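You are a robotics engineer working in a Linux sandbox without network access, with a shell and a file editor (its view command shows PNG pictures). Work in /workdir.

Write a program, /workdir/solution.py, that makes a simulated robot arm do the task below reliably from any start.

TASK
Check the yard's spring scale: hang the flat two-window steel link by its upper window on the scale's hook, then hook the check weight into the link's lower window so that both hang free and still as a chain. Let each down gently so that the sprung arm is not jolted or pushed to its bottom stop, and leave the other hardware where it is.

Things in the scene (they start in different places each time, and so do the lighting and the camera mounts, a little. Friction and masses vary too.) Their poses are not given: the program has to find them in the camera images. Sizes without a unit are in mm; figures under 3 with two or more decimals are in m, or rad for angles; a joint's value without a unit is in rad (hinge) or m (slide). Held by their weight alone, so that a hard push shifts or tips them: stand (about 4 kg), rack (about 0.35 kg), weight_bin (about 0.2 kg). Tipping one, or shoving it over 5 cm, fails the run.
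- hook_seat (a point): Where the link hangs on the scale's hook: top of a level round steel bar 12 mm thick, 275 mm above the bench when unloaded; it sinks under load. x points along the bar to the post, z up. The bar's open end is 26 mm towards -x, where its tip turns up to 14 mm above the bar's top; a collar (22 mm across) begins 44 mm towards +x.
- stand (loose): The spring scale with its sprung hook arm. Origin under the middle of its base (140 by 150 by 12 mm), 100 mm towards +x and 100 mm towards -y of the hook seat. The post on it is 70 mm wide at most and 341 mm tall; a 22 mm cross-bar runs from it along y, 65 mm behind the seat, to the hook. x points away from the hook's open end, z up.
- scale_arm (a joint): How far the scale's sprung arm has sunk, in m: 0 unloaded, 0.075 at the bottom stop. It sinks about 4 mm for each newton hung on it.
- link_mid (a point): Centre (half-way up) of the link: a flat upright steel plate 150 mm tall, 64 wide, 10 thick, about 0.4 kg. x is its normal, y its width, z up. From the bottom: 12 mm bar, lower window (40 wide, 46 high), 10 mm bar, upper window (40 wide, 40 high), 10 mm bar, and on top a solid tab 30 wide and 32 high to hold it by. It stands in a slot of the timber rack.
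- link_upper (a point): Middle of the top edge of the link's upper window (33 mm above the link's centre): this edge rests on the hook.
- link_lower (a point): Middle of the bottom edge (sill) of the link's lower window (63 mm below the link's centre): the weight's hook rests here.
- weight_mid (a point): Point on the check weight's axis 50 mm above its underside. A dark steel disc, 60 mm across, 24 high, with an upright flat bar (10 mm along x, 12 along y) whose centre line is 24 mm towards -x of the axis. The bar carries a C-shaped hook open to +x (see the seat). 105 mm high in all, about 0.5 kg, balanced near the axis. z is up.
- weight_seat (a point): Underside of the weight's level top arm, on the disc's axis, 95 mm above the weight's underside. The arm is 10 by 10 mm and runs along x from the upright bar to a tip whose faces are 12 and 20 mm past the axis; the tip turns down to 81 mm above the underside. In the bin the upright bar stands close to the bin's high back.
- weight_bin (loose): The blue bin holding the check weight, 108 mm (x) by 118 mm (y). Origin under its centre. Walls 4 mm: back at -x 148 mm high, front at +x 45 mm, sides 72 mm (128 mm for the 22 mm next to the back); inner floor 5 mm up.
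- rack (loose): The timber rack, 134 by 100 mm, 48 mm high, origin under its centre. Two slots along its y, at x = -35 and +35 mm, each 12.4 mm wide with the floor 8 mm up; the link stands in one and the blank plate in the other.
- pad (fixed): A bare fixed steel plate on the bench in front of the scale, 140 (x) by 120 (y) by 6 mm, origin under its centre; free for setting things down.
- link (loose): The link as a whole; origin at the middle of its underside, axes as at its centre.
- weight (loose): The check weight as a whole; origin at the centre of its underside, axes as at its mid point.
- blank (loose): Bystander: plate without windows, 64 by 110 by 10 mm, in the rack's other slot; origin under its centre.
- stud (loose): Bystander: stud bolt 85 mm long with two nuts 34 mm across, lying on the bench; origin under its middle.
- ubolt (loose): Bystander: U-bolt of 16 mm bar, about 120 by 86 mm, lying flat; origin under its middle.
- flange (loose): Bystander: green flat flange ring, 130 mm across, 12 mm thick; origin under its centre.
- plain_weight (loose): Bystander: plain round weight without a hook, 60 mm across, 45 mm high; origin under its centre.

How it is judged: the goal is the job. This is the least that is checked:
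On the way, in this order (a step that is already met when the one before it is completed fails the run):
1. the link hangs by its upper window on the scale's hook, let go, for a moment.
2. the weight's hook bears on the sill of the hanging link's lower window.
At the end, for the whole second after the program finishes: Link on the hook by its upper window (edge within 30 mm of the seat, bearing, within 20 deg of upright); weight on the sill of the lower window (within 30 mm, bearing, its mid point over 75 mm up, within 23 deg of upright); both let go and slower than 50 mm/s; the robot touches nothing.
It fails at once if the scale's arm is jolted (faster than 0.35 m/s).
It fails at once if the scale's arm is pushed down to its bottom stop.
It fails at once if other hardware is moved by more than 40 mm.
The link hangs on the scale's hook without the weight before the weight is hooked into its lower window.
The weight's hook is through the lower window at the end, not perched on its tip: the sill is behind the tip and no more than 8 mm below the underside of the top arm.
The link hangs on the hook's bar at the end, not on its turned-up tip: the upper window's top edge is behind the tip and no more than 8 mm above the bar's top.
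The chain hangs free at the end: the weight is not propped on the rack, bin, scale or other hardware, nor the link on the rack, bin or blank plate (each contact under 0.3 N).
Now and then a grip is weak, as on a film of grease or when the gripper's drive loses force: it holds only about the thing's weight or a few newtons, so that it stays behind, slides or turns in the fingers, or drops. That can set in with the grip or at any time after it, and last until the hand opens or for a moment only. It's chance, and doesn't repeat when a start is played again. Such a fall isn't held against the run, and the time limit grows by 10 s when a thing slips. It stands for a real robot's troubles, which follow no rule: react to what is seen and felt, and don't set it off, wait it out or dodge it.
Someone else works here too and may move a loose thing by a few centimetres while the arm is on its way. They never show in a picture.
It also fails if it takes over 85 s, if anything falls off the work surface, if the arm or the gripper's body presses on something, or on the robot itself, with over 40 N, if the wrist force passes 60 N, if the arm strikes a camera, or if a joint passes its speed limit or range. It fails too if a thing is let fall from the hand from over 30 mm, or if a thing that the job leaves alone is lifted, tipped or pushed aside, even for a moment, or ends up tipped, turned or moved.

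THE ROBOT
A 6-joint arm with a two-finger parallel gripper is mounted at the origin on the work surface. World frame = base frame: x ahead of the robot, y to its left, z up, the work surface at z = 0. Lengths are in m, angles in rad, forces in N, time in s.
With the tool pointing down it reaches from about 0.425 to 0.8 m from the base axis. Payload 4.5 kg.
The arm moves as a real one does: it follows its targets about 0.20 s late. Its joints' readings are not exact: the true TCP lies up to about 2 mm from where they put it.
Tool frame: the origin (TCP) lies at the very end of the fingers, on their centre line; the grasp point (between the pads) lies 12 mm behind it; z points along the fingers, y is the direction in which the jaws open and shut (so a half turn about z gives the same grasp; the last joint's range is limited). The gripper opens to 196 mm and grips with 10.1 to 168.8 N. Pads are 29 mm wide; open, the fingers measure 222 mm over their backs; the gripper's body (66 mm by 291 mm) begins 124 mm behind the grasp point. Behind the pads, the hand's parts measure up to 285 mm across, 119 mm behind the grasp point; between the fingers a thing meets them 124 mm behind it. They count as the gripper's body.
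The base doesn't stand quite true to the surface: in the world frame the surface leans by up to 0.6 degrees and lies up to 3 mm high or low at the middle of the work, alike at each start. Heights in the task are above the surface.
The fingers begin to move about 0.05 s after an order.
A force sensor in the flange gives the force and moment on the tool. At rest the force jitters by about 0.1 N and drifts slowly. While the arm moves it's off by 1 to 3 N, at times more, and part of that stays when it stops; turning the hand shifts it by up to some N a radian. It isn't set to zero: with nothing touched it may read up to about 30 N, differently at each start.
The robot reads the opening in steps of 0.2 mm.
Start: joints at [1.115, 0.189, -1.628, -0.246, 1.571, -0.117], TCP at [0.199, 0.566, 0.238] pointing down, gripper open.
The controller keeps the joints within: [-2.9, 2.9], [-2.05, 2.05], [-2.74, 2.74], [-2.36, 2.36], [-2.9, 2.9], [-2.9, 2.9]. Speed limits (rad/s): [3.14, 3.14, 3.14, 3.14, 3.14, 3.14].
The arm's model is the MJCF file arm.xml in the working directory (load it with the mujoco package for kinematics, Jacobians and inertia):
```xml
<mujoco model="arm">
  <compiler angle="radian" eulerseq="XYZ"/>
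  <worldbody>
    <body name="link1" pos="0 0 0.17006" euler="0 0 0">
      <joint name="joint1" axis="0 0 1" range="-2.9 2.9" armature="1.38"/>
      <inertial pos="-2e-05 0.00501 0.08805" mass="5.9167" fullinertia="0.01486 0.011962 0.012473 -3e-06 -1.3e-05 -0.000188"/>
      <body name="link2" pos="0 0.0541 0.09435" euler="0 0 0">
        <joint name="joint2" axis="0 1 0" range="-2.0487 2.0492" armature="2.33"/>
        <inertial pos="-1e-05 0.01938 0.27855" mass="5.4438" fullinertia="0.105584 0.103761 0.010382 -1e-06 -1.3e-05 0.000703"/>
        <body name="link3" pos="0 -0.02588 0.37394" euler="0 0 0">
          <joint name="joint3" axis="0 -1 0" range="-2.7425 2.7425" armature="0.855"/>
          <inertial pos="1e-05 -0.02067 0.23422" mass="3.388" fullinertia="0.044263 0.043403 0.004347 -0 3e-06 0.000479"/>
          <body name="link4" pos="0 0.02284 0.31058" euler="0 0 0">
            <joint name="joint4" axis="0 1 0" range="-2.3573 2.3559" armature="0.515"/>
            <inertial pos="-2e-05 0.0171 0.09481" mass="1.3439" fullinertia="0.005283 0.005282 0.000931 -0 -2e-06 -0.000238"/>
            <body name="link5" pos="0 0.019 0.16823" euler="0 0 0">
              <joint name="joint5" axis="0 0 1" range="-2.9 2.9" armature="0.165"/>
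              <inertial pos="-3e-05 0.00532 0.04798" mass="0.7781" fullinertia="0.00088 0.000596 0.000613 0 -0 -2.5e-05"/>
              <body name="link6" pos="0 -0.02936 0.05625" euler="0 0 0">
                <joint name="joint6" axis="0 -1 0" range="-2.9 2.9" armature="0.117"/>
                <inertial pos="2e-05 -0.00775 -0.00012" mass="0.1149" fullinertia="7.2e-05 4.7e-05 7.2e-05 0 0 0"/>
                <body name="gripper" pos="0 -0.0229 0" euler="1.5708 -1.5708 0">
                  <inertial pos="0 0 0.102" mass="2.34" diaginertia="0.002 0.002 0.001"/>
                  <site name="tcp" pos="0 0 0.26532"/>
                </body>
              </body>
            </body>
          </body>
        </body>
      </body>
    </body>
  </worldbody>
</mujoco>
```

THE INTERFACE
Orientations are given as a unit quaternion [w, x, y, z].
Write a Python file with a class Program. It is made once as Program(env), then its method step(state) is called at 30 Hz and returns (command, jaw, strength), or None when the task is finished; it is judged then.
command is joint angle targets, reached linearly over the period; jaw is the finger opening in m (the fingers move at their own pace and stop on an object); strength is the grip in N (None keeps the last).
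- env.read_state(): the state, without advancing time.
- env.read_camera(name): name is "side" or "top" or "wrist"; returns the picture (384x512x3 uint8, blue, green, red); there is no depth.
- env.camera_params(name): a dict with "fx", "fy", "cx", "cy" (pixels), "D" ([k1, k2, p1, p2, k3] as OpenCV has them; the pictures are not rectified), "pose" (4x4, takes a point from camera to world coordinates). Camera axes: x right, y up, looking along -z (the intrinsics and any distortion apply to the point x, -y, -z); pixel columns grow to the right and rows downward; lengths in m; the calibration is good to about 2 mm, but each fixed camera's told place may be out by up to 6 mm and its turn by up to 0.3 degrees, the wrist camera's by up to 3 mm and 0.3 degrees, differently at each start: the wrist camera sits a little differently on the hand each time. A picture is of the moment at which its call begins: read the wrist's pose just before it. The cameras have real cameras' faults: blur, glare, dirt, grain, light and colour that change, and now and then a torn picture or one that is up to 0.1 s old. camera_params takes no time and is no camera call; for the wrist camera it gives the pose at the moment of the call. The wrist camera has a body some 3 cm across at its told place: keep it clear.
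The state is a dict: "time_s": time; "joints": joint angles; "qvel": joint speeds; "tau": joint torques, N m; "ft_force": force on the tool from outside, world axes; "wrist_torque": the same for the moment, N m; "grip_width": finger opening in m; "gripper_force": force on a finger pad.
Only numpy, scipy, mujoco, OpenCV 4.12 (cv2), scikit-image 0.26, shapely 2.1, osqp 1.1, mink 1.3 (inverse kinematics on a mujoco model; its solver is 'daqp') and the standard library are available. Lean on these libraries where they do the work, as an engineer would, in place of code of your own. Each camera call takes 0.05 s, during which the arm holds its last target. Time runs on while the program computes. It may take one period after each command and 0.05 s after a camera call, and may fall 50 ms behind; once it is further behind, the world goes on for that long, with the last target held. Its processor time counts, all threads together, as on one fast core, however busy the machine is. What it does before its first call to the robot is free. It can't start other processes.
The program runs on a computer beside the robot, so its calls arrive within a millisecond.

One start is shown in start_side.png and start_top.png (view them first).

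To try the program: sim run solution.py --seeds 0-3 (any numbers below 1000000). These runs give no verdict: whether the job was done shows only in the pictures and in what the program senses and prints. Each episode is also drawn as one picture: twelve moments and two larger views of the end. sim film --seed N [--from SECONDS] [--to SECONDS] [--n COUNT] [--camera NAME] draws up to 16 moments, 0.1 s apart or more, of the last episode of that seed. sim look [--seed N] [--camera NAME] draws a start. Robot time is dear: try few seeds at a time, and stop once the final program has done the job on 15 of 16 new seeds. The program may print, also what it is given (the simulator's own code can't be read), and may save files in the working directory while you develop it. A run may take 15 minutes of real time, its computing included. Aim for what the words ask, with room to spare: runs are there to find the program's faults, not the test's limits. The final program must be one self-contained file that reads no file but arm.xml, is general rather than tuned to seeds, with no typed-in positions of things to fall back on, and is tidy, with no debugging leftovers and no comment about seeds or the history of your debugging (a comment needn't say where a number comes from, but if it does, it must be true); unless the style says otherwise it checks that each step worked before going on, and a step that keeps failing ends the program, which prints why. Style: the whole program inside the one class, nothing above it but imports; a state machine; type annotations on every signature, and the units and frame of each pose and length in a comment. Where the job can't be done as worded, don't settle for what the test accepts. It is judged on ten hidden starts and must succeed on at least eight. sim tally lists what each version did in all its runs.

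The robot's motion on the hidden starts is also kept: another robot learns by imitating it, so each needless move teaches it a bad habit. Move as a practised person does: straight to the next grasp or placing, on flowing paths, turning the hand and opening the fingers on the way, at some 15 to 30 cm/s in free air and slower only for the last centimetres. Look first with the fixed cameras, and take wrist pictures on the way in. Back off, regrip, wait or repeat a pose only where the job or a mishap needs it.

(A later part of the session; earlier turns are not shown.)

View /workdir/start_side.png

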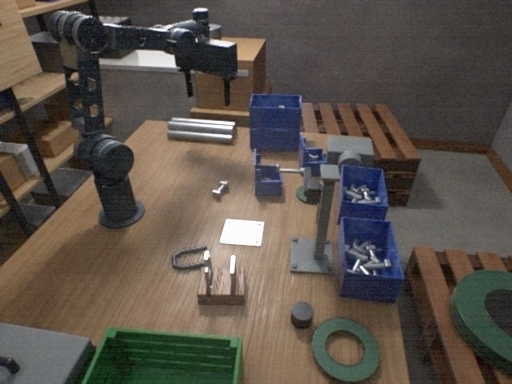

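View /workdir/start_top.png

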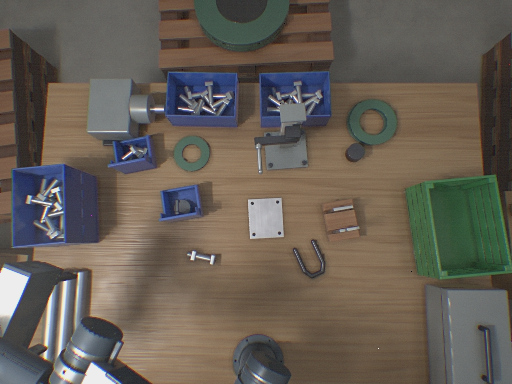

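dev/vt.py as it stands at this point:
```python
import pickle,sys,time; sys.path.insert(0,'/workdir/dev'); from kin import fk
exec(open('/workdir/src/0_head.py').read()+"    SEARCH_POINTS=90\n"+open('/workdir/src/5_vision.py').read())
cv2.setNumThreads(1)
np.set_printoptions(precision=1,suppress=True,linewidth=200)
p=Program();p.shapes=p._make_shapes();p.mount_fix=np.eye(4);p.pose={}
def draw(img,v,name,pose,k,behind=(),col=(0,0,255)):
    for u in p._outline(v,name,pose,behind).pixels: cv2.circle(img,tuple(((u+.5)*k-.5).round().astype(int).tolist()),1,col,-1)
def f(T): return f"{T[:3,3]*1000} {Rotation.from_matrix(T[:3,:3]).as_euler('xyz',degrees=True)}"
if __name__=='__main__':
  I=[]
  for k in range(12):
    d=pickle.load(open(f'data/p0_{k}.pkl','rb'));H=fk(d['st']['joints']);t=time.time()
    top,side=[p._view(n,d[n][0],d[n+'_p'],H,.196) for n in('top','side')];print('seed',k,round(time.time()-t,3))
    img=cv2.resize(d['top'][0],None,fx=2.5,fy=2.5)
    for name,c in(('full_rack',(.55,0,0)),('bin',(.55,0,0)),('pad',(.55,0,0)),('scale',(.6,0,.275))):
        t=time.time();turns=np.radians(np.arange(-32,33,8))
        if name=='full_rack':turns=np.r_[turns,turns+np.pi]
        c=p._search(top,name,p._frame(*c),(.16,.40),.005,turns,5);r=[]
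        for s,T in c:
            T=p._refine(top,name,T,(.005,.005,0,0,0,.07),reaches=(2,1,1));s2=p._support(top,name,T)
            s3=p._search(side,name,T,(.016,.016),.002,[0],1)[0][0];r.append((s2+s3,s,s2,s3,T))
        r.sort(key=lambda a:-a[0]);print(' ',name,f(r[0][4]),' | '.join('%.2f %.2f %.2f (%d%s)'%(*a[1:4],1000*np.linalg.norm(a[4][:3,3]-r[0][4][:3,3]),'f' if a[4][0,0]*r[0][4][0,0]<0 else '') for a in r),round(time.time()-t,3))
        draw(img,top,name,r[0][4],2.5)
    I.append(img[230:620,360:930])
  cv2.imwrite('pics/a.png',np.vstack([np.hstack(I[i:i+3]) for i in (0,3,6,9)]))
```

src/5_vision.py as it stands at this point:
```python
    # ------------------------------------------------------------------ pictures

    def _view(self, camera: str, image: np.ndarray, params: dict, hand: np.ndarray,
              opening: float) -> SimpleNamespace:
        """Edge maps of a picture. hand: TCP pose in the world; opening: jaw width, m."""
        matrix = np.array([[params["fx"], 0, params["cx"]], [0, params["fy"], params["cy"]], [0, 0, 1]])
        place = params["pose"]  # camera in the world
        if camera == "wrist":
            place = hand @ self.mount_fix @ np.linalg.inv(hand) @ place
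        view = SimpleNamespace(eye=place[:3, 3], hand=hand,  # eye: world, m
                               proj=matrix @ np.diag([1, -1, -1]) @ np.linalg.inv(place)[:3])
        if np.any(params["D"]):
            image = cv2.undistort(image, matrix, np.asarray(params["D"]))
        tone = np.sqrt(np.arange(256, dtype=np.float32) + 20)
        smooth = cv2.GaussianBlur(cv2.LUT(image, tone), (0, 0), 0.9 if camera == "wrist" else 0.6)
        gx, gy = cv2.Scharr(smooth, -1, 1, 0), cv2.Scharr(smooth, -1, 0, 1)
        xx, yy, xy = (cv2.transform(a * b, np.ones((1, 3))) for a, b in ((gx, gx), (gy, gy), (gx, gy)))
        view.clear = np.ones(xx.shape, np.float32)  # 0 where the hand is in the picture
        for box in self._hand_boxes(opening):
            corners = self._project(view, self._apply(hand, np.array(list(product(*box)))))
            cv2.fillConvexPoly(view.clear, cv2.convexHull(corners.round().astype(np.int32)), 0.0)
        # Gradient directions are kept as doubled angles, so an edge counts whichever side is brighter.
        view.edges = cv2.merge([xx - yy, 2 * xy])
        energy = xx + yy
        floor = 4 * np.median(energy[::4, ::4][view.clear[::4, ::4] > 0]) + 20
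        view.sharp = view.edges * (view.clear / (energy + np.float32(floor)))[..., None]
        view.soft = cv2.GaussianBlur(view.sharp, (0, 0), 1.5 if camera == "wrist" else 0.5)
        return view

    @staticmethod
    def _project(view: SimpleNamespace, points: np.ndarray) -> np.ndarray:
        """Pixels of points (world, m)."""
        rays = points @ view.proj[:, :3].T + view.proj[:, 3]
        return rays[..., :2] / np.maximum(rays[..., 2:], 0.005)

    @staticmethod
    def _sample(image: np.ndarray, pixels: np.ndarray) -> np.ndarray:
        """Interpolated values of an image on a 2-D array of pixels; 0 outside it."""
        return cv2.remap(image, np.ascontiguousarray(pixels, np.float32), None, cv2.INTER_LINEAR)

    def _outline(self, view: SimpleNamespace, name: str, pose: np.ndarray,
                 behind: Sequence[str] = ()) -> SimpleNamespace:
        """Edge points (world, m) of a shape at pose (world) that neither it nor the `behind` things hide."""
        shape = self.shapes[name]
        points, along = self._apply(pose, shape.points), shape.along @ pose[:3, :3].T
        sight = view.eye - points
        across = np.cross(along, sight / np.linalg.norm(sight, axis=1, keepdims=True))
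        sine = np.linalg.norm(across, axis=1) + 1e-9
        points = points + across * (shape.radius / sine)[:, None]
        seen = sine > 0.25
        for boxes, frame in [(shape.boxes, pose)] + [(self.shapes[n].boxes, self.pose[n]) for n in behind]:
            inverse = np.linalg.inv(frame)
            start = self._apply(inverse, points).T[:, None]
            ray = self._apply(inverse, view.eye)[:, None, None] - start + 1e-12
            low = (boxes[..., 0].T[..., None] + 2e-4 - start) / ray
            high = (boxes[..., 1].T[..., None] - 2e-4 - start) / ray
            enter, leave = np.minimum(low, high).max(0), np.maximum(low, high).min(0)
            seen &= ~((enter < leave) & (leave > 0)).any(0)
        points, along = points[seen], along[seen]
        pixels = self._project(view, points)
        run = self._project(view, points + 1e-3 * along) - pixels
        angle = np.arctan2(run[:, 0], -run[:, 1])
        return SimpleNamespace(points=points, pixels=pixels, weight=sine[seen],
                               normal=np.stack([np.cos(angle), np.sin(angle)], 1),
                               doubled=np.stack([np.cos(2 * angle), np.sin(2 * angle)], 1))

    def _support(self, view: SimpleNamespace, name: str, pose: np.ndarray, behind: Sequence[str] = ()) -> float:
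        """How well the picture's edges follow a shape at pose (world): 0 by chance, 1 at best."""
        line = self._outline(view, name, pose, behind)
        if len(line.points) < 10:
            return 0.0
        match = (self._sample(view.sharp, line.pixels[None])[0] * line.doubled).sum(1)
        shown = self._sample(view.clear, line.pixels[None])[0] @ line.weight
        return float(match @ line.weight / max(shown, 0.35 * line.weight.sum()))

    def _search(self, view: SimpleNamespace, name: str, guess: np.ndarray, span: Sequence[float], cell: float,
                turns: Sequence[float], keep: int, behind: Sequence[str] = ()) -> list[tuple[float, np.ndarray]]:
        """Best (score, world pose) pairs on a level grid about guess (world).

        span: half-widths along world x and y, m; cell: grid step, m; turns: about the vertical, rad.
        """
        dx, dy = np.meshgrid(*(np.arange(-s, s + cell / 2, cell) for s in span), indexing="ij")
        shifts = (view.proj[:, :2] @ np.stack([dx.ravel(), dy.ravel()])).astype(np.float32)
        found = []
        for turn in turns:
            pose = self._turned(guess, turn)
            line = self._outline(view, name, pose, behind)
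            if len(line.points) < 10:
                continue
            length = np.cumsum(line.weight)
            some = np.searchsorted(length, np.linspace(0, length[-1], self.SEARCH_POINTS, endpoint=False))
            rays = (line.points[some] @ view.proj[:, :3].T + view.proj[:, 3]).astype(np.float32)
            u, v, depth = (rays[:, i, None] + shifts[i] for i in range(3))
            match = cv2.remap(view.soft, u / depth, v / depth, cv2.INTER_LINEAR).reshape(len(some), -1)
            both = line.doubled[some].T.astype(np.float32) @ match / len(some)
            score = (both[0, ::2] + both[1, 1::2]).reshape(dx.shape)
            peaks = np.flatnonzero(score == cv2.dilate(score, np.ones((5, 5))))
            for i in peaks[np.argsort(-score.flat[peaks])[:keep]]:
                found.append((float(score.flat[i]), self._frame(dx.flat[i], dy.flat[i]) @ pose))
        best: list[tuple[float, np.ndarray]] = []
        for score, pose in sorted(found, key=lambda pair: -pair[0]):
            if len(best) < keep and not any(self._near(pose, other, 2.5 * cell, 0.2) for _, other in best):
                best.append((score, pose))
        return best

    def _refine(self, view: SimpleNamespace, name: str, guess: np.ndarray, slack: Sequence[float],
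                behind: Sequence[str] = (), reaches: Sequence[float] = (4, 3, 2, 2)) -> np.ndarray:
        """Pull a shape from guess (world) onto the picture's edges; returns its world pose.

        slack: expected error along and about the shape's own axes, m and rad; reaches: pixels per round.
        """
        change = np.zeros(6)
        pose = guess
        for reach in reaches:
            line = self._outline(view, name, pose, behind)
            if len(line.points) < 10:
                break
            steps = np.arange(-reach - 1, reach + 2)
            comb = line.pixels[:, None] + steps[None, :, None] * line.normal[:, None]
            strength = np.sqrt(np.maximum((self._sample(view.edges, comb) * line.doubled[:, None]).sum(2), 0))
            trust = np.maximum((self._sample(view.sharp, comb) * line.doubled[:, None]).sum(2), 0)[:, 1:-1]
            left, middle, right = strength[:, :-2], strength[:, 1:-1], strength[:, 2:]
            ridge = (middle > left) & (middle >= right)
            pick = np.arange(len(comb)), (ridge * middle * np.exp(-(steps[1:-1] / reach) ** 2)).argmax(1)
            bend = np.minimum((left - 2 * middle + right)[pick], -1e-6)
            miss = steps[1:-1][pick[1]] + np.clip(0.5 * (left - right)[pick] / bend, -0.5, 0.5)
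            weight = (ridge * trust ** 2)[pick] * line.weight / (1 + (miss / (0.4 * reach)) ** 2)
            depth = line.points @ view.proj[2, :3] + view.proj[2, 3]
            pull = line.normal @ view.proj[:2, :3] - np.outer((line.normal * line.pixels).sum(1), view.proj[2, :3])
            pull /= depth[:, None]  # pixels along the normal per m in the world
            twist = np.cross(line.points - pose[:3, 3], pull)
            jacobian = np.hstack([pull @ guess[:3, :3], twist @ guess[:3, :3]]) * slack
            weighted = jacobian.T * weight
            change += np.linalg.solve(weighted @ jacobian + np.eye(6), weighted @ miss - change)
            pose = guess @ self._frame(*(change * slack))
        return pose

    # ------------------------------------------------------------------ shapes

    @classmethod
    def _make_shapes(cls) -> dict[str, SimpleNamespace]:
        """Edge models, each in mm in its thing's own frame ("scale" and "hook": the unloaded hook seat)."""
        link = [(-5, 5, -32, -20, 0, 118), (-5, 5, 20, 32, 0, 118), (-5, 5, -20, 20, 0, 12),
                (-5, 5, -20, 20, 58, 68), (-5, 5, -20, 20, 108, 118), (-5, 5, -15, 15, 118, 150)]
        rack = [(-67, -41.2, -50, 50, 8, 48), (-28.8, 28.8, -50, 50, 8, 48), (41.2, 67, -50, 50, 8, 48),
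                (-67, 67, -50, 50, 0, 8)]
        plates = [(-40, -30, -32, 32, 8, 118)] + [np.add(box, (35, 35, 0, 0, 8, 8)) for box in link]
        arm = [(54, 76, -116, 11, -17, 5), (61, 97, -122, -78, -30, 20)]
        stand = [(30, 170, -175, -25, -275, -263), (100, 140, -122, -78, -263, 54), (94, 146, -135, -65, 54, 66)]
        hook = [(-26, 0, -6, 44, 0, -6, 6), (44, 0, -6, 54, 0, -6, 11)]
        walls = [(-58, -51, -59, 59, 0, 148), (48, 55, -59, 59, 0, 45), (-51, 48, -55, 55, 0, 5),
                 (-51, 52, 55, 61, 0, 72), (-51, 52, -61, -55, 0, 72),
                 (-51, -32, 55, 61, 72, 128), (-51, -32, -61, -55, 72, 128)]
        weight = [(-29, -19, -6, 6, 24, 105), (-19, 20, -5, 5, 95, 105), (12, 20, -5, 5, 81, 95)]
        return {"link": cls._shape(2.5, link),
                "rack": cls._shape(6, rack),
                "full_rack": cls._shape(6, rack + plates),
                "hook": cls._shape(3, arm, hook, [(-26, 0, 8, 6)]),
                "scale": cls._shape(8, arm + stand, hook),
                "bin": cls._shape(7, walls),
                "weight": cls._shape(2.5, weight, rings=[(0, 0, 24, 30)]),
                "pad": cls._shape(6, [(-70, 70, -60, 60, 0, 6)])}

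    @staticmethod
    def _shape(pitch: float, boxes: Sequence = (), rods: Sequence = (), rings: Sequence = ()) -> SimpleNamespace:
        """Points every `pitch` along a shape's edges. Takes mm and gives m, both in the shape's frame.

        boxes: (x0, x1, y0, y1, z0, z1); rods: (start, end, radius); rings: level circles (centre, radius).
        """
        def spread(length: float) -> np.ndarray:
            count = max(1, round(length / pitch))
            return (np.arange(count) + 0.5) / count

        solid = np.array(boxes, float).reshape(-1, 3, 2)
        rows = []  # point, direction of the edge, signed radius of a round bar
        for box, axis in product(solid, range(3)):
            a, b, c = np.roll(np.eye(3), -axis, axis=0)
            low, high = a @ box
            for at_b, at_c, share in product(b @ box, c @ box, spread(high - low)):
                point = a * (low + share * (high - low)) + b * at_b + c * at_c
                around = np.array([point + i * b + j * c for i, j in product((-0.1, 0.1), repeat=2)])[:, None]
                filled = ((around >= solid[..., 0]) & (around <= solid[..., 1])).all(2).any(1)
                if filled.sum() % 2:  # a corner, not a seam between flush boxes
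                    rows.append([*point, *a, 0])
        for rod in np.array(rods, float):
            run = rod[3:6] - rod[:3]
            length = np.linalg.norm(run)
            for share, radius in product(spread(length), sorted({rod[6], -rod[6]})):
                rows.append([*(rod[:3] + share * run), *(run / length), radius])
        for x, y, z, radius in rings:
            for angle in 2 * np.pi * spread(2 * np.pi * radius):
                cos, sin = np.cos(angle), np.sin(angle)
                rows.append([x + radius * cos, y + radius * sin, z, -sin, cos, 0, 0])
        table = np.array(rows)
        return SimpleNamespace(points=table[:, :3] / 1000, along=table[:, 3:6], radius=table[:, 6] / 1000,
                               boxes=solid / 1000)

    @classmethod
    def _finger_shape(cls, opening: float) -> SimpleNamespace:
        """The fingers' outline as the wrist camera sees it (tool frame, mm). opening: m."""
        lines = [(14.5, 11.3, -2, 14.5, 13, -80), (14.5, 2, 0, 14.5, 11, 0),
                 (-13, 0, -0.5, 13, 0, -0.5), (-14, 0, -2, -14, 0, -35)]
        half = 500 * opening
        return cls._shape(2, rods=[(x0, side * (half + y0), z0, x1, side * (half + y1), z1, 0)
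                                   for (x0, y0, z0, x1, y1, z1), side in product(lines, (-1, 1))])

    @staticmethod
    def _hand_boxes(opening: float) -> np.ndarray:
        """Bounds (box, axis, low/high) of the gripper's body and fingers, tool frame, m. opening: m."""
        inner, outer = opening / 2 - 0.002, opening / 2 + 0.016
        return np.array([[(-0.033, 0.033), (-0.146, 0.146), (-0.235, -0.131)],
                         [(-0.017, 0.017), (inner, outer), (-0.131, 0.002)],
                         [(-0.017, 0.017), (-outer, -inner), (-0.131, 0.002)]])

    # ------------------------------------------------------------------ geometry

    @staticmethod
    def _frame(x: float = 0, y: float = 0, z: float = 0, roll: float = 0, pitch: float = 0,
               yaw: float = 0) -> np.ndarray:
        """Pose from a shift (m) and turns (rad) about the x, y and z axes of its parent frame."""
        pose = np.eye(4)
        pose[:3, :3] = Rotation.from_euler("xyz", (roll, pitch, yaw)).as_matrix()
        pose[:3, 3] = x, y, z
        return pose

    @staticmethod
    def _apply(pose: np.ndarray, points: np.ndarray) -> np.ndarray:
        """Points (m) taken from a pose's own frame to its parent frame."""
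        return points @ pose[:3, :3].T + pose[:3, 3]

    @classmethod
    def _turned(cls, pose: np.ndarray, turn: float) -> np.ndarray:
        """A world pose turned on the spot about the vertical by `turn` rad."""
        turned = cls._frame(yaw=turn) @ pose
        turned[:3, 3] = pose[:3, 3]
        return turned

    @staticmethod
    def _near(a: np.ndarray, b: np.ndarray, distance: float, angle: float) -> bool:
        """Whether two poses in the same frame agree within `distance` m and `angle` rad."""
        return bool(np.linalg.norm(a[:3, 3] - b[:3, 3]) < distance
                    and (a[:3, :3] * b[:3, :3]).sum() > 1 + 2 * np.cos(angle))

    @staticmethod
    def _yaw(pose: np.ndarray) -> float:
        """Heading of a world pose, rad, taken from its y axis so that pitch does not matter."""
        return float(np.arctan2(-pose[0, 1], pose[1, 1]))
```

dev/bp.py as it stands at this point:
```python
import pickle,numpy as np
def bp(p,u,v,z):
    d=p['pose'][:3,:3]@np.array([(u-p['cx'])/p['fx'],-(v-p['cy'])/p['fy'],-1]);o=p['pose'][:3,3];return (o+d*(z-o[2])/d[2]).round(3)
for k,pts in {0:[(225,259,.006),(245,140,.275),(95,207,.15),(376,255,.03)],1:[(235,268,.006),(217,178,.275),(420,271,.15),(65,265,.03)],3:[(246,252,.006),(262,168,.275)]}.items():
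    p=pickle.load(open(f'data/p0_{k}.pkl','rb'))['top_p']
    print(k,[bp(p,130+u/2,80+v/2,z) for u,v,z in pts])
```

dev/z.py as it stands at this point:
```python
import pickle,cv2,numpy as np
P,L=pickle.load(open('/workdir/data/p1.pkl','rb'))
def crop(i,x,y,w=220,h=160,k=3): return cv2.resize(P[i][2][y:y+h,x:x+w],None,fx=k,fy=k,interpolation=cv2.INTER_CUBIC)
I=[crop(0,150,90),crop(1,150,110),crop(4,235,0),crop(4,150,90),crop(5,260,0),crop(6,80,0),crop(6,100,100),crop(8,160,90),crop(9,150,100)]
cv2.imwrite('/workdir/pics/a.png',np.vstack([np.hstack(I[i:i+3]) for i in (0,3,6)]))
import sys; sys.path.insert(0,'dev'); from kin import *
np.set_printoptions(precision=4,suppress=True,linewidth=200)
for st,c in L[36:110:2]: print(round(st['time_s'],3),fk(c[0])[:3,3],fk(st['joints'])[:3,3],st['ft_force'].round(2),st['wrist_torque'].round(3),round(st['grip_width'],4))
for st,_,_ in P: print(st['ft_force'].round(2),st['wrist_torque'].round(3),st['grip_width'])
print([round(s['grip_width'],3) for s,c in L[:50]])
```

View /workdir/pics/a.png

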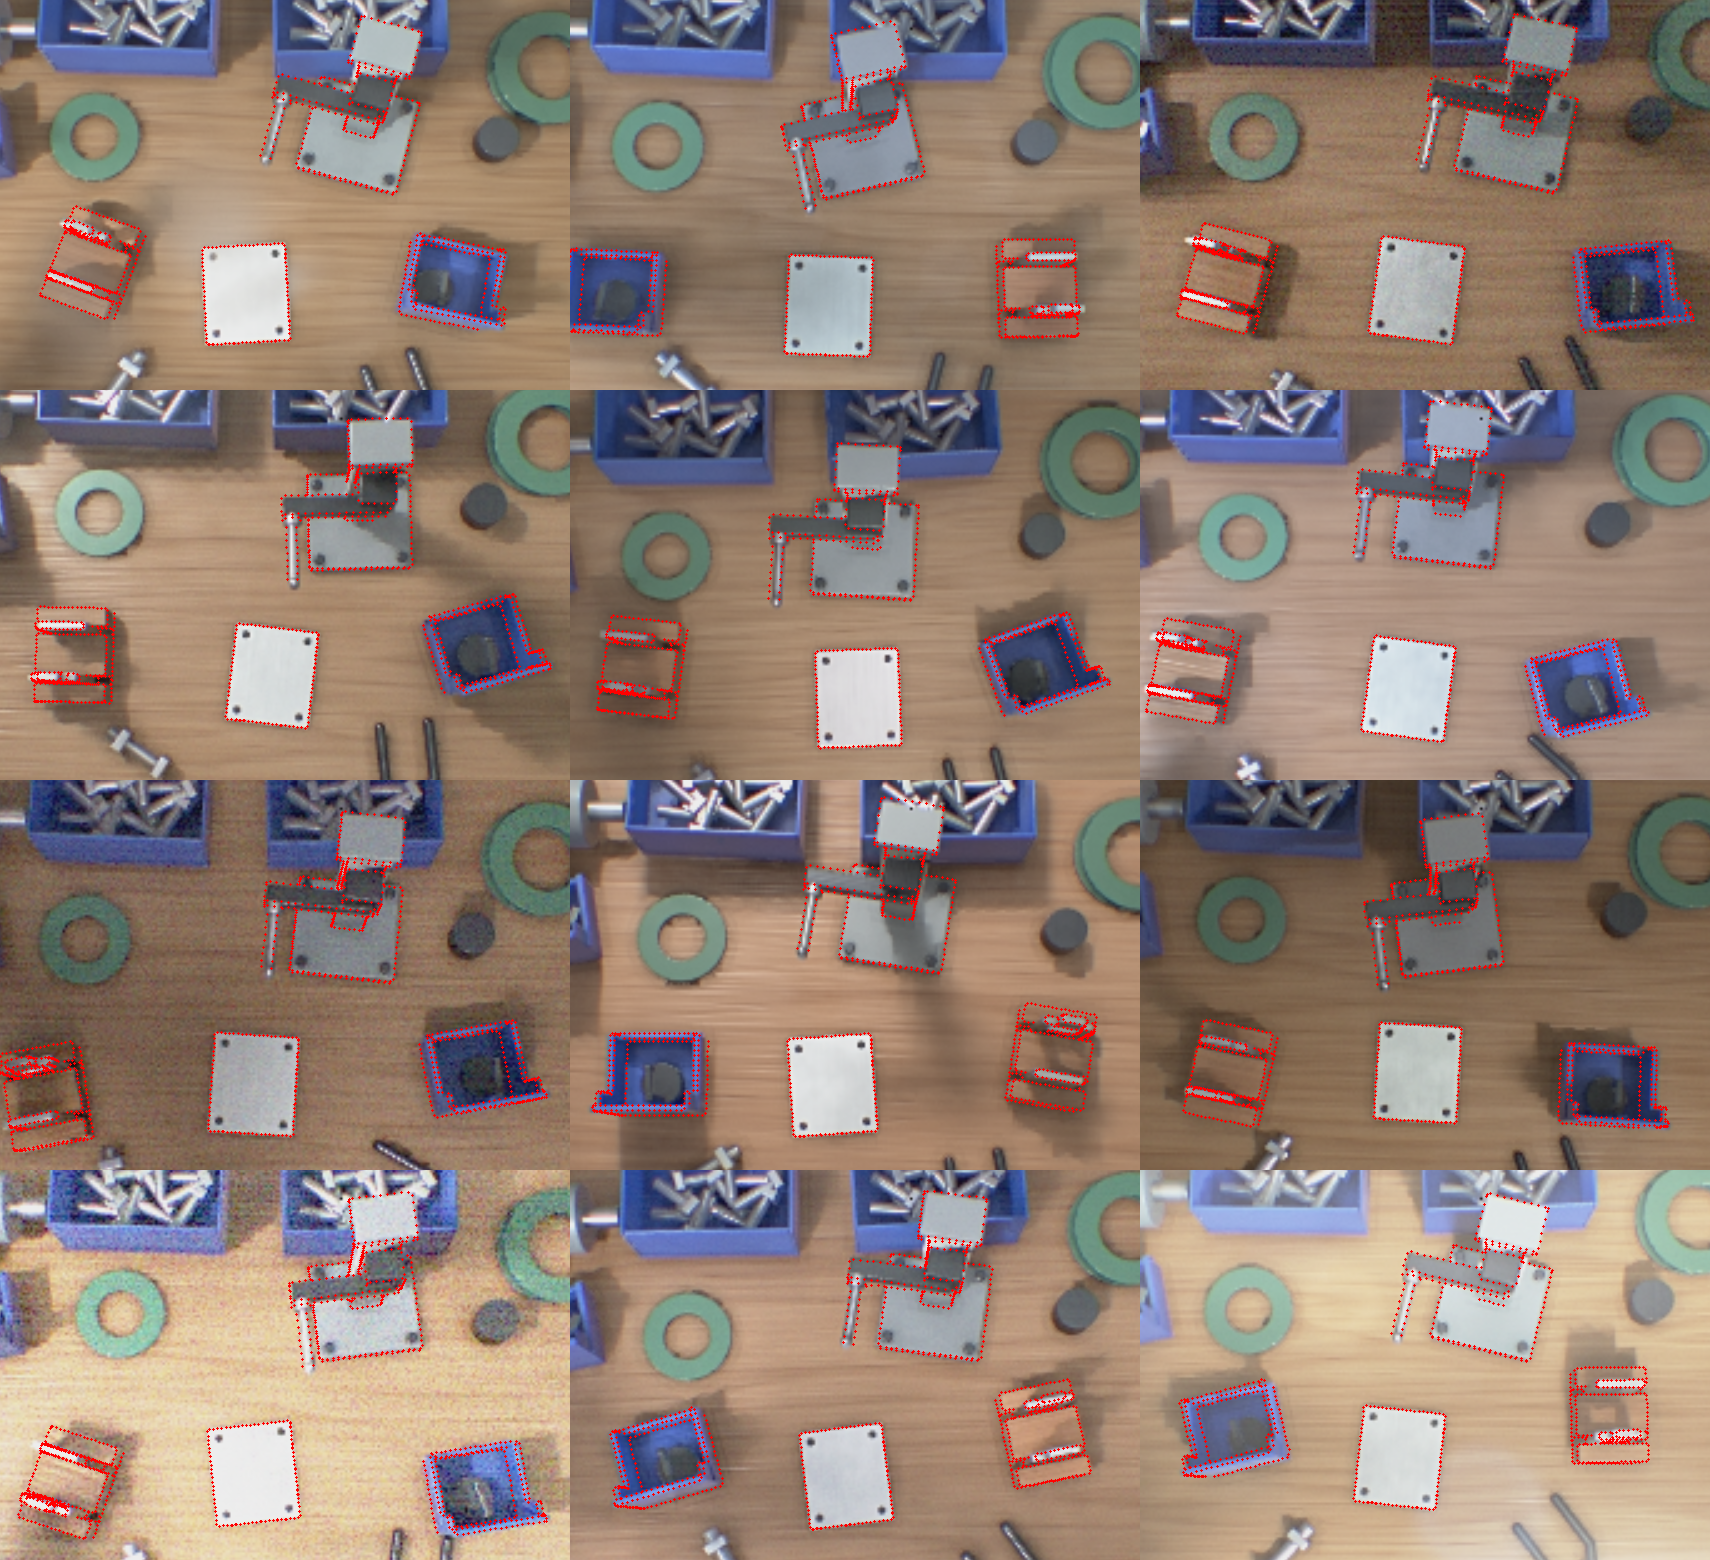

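```bash
cd /workdir; python - <<'E'
s=open('src/5_vision.py').read()
s=s.replace('''              opening: float) -> SimpleNamespace:
        """Edge maps of a picture. hand: TCP pose in the world; opening: jaw width, m."""''','''              masked: Sequence[np.ndarray]) -> SimpleNamespace:
        """Edge maps of a picture. hand: TCP pose in the world; masked: boxes to ignore, tool frame, m."""''').replace("for box in self._hand_boxes(opening):","for box in masked:")
open('src/5_vision.py','w').write(s)
E
cat > dev/vt2.py <<'E'
from vt import *
fx=[]
for k in range(12):
    d=pickle.load(open(f'data/p0_{k}.pkl','rb'));H=fk(d['st']['joints']);p.mount_fix=np.eye(4)
    v=p._view('wrist',d['wrist'][0],d['wrist_p'],H,());p.shapes['fingers']=p._finger_shape(d['st']['grip_width'])
    T=p._refine(v,'fingers',H,(.003,.003,.003,0,0,.005),reaches=(8,6,4,3,2));X=np.linalg.inv(H)@T;fx.append(np.linalg.inv(X));print(k,f(X),round(p._support(v,'fingers',T),2))
P,L=pickle.load(open('data/p1.pkl','rb'))
for st,cp,im in P[:12]:
    H=fk(st['joints']);v=p._view('wrist',im,cp,H,());p.shapes['fingers']=p._finger_shape(st['grip_width'])
    T=p._refine(v,'fingers',H,(.003,.003,.003,0,0,.005),reaches=(8,6,4,3,2));print(round(st['grip_width'],3),f(np.linalg.inv(H)@T),round(p._support(v,'fingers',T),2))
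p.mount_fix=fx[0];I=[]
G={'rack':p._frame(.53,.25,0,yaw=-.33),'link':p._frame(.53,.25,.008,yaw=-.33),'hook':p._frame(.655,0,.275,yaw=-.26),'bin':p._frame(.511,-.256,0,yaw=-.18),'weight':p._frame(.5,-.256,.005,yaw=-.18),'pad':p._frame(.49,.03,0)}
for i,names in((0,'rack link pad'),(1,'rack link pad'),(2,'rack link pad'),(3,'hook'),(4,'hook'),(5,'hook'),(7,'bin weight pad'),(8,'bin weight'),(9,'bin weight')):
    st,cp,im=P[i];v=p._view('wrist',im,cp,fk(st['joints']),p._hand_boxes(st['grip_width']));img=cv2.resize(im,None,fx=2,fy=2)
    for n in names.split():
        t=time.time();b={'link':['rack'],'weight':['bin']}.get(n,[]);r=[]
        for s,T in p._search(v,n,G[n],(.06,.06),.002,np.radians(np.arange(-15,16,5)),3,b):
            T=p._refine(v,n,T,(.004,.004,.003,0,0,.06),b);r.append((p._support(v,n,T,b),s,T))
        r.sort(key=lambda a:-a[0]);p.pose[n]=r[0][2];print(i,n,f(r[0][2]),' | '.join('%.2f %.2f (%d)'%(a[0],a[1],1000*np.linalg.norm(a[2][:3,3]-r[0][2][:3,3])) for a in r),round(time.time()-t,3));draw(img,v,n,r[0][2],2,b,(0,160,0) if b else (0,0,255))
    I.append(img[:530,250:950])
cv2.imwrite('pics/a.png',np.vstack([np.hstack(I[i:i+3]) for i in (0,3,6)]))
E
OMP_NUM_THREADS=1 python dev/vt2.py
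```

View /workdir/pics/a.png

```text
0 [-1.1  1.5 -2. ] [ 0.  0. -0.] 0.89
1 [-0.7 -1.1 -1.7] [0. 0. 0.] 0.9
2 [-1.5  1.8 -0.7] [0.  0.  0.4] 0.89
3 [ 0.7  0.9 -2.6] [0.  0.  0.1] 0.92
4 [1.2 1.  0.9] [ 0.  0. -0.] 0.93
5 [ 2.8  1.8 -0.1] [0.  0.  0.3] 0.87
6 [ 0.3  1.7 -3.5] [0. 0. 0.] 0.87
7 [ 0.3  0.4 -2.1] [0. 0. 0.] 0.94
8 [-0.1  0.4 -1.9] [0.  0.  0.4] 0.96
9 [ 0.8  2.4 -1.9] [0.  0.  0.2] 0.9
10 [-1.1 -1.1  0.1] [-0.  0. -0.] 0.97
11 [-1.7  2.5 -0.3] [0.  0.  0.3] 0.94
0.07 [-0.4  1.4 -4.5] [ 0.  0. -0.] 0.81
0.06 [-0.1  1.4 -6.4] [ 0.  0. -0.] 0.8
0.03 [ 0.4  1.2 -7.4] [ 0.   0.  -0.1] 0.83
0.03 [ 0.5  1.1 -8.5] [ 0.   0.  -0.1] 0.7
0.03 [ 0.5  1.1 -8.4] [ 0.   0.  -0.1] 0.68
0.1 [-0.7  1.5 -3.3] [-0.   0.   0.1] 0.91
0.1 [-0.7  1.5 -3. ] [-0.   0.   0.1] 0.83
0.05 [-0.2  1.4 -5.1] [ 0.  0. -0.] 0.81
0.05 [-0.2  1.3 -4.3] [ 0.   0.  -0.1] 0.77
0.12 [-0.8  1.4 -2.9] [-0.  0.  0.] 0.83
0.012 [ 1.1  1.1 -8.8] [ 0.   0.  -0.1] 0.95
0.012 [ 1.2  1.  -9.8] [ 0.  0. -0.] 0.85
0 rack [528.7 251.8  -1.9] [  0.    0.  -19.6] 0.48 0.39 (0) | 0.38 0.35 (10) | 0.31 0.29 (8) 0.026
0 link [563.3 242.8   6.7] [  0.    0.  -19.5] 0.68 0.41 (0) | 0.41 0.29 (10) | 0.36 0.33 (2) 0.036
0 pad [490.4  32.5  -3.2] [0.  0.  4.1] 0.83 0.58 (0) | 0.40 0.27 (22) | 0.38 0.27 (20) 0.023
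1 rack [528.4 251.7   0.6] [  0.    0.  -19.4] 0.47 0.27 (0) | 0.38 0.26 (8) | 0.31 0.26 (36) 0.03
1 link [562.2 242.    5.4] [  0.    0.  -19.4] 0.73 0.43 (0) | 0.39 0.27 (9) | 0.37 0.27 (12) 0.039
1 pad [490.   31.9  -2.9] [0.  0.  4.3] 0.81 0.55 (0) | 0.42 0.27 (21) | 0.39 0.27 (20) 0.025
2 rack [528.2 253.   -1.2] [  0.    0.  -19.4] 0.51 0.33 (0) | 0.40 0.26 (16) | 0.37 0.27 (36) 0.029
2 link [563.1 244.1   7.6] [  0.    0.  -19.1] 0.68 0.41 (0) | 0.37 0.28 (3) | 0.36 0.29 (8) 0.036
2 pad [490.2  33.8  -1.7] [0.  0.  4.2] 0.82 0.45 (0) | 0.38 0.23 (21) | 0.37 0.22 (32) 0.021
3 hook [652.2  -7.2 270. ] [  0.    0.  -13.8] 0.68 0.42 (0) | 0.48 0.32 (9) | 0.42 0.30 (10) 0.033
4 hook [651.7  -7.4 270.6] [  0.    0.  -13.7] 0.64 0.39 (0) | 0.35 0.27 (9) | 0.33 0.25 (8) 0.029
5 hook [654.3  -8.6 270.3] [  0.    0.  -13.3] 0.59 0.32 (0) | 0.54 0.39 (4) | 0.30 0.25 (7) 0.026
7 bin [ 508.5 -253.4   -0. ] [  0.    0.  -12.9] 0.81 0.48 (0) | 0.37 0.29 (4) | 0.37 0.27 (19) 0.03
7 weight [ 496.6 -232.6    1.4] [ 0.   0.  -7.5] 0.72 0.49 (0) | 0.72 0.33 (0) | 0.39 0.33 (63) 0.027
7 pad [489.2  35.   -0.3] [0.  0.  4.2] 0.96 0.70 (0) | 0.58 0.46 (22) | 0.46 0.36 (17) 0.018
8 bin [ 507.9 -253.4   -0.9] [  0.    0.  -13.1] 0.78 0.36 (0) | 0.57 0.35 (6) | 0.51 0.27 (14) 0.029
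8 weight [ 496.  -232.7   -0.2] [ 0.   0.  -8.5] 0.75 0.49 (0) | 0.42 0.34 (74) | 0.36 0.32 (17) 0.026
9 bin [ 508.7 -255.     0.3] [  0.   0. -13.] 0.73 0.38 (0) | 0.41 0.25 (12) | 0.41 0.28 (6) 0.031
9 weight [ 497.1 -234.5    1.8] [ 0.   0.  -8.5] 0.70 0.42 (0) | 0.53 0.27 (0) | 0.39 0.29 (3) 0.027
```

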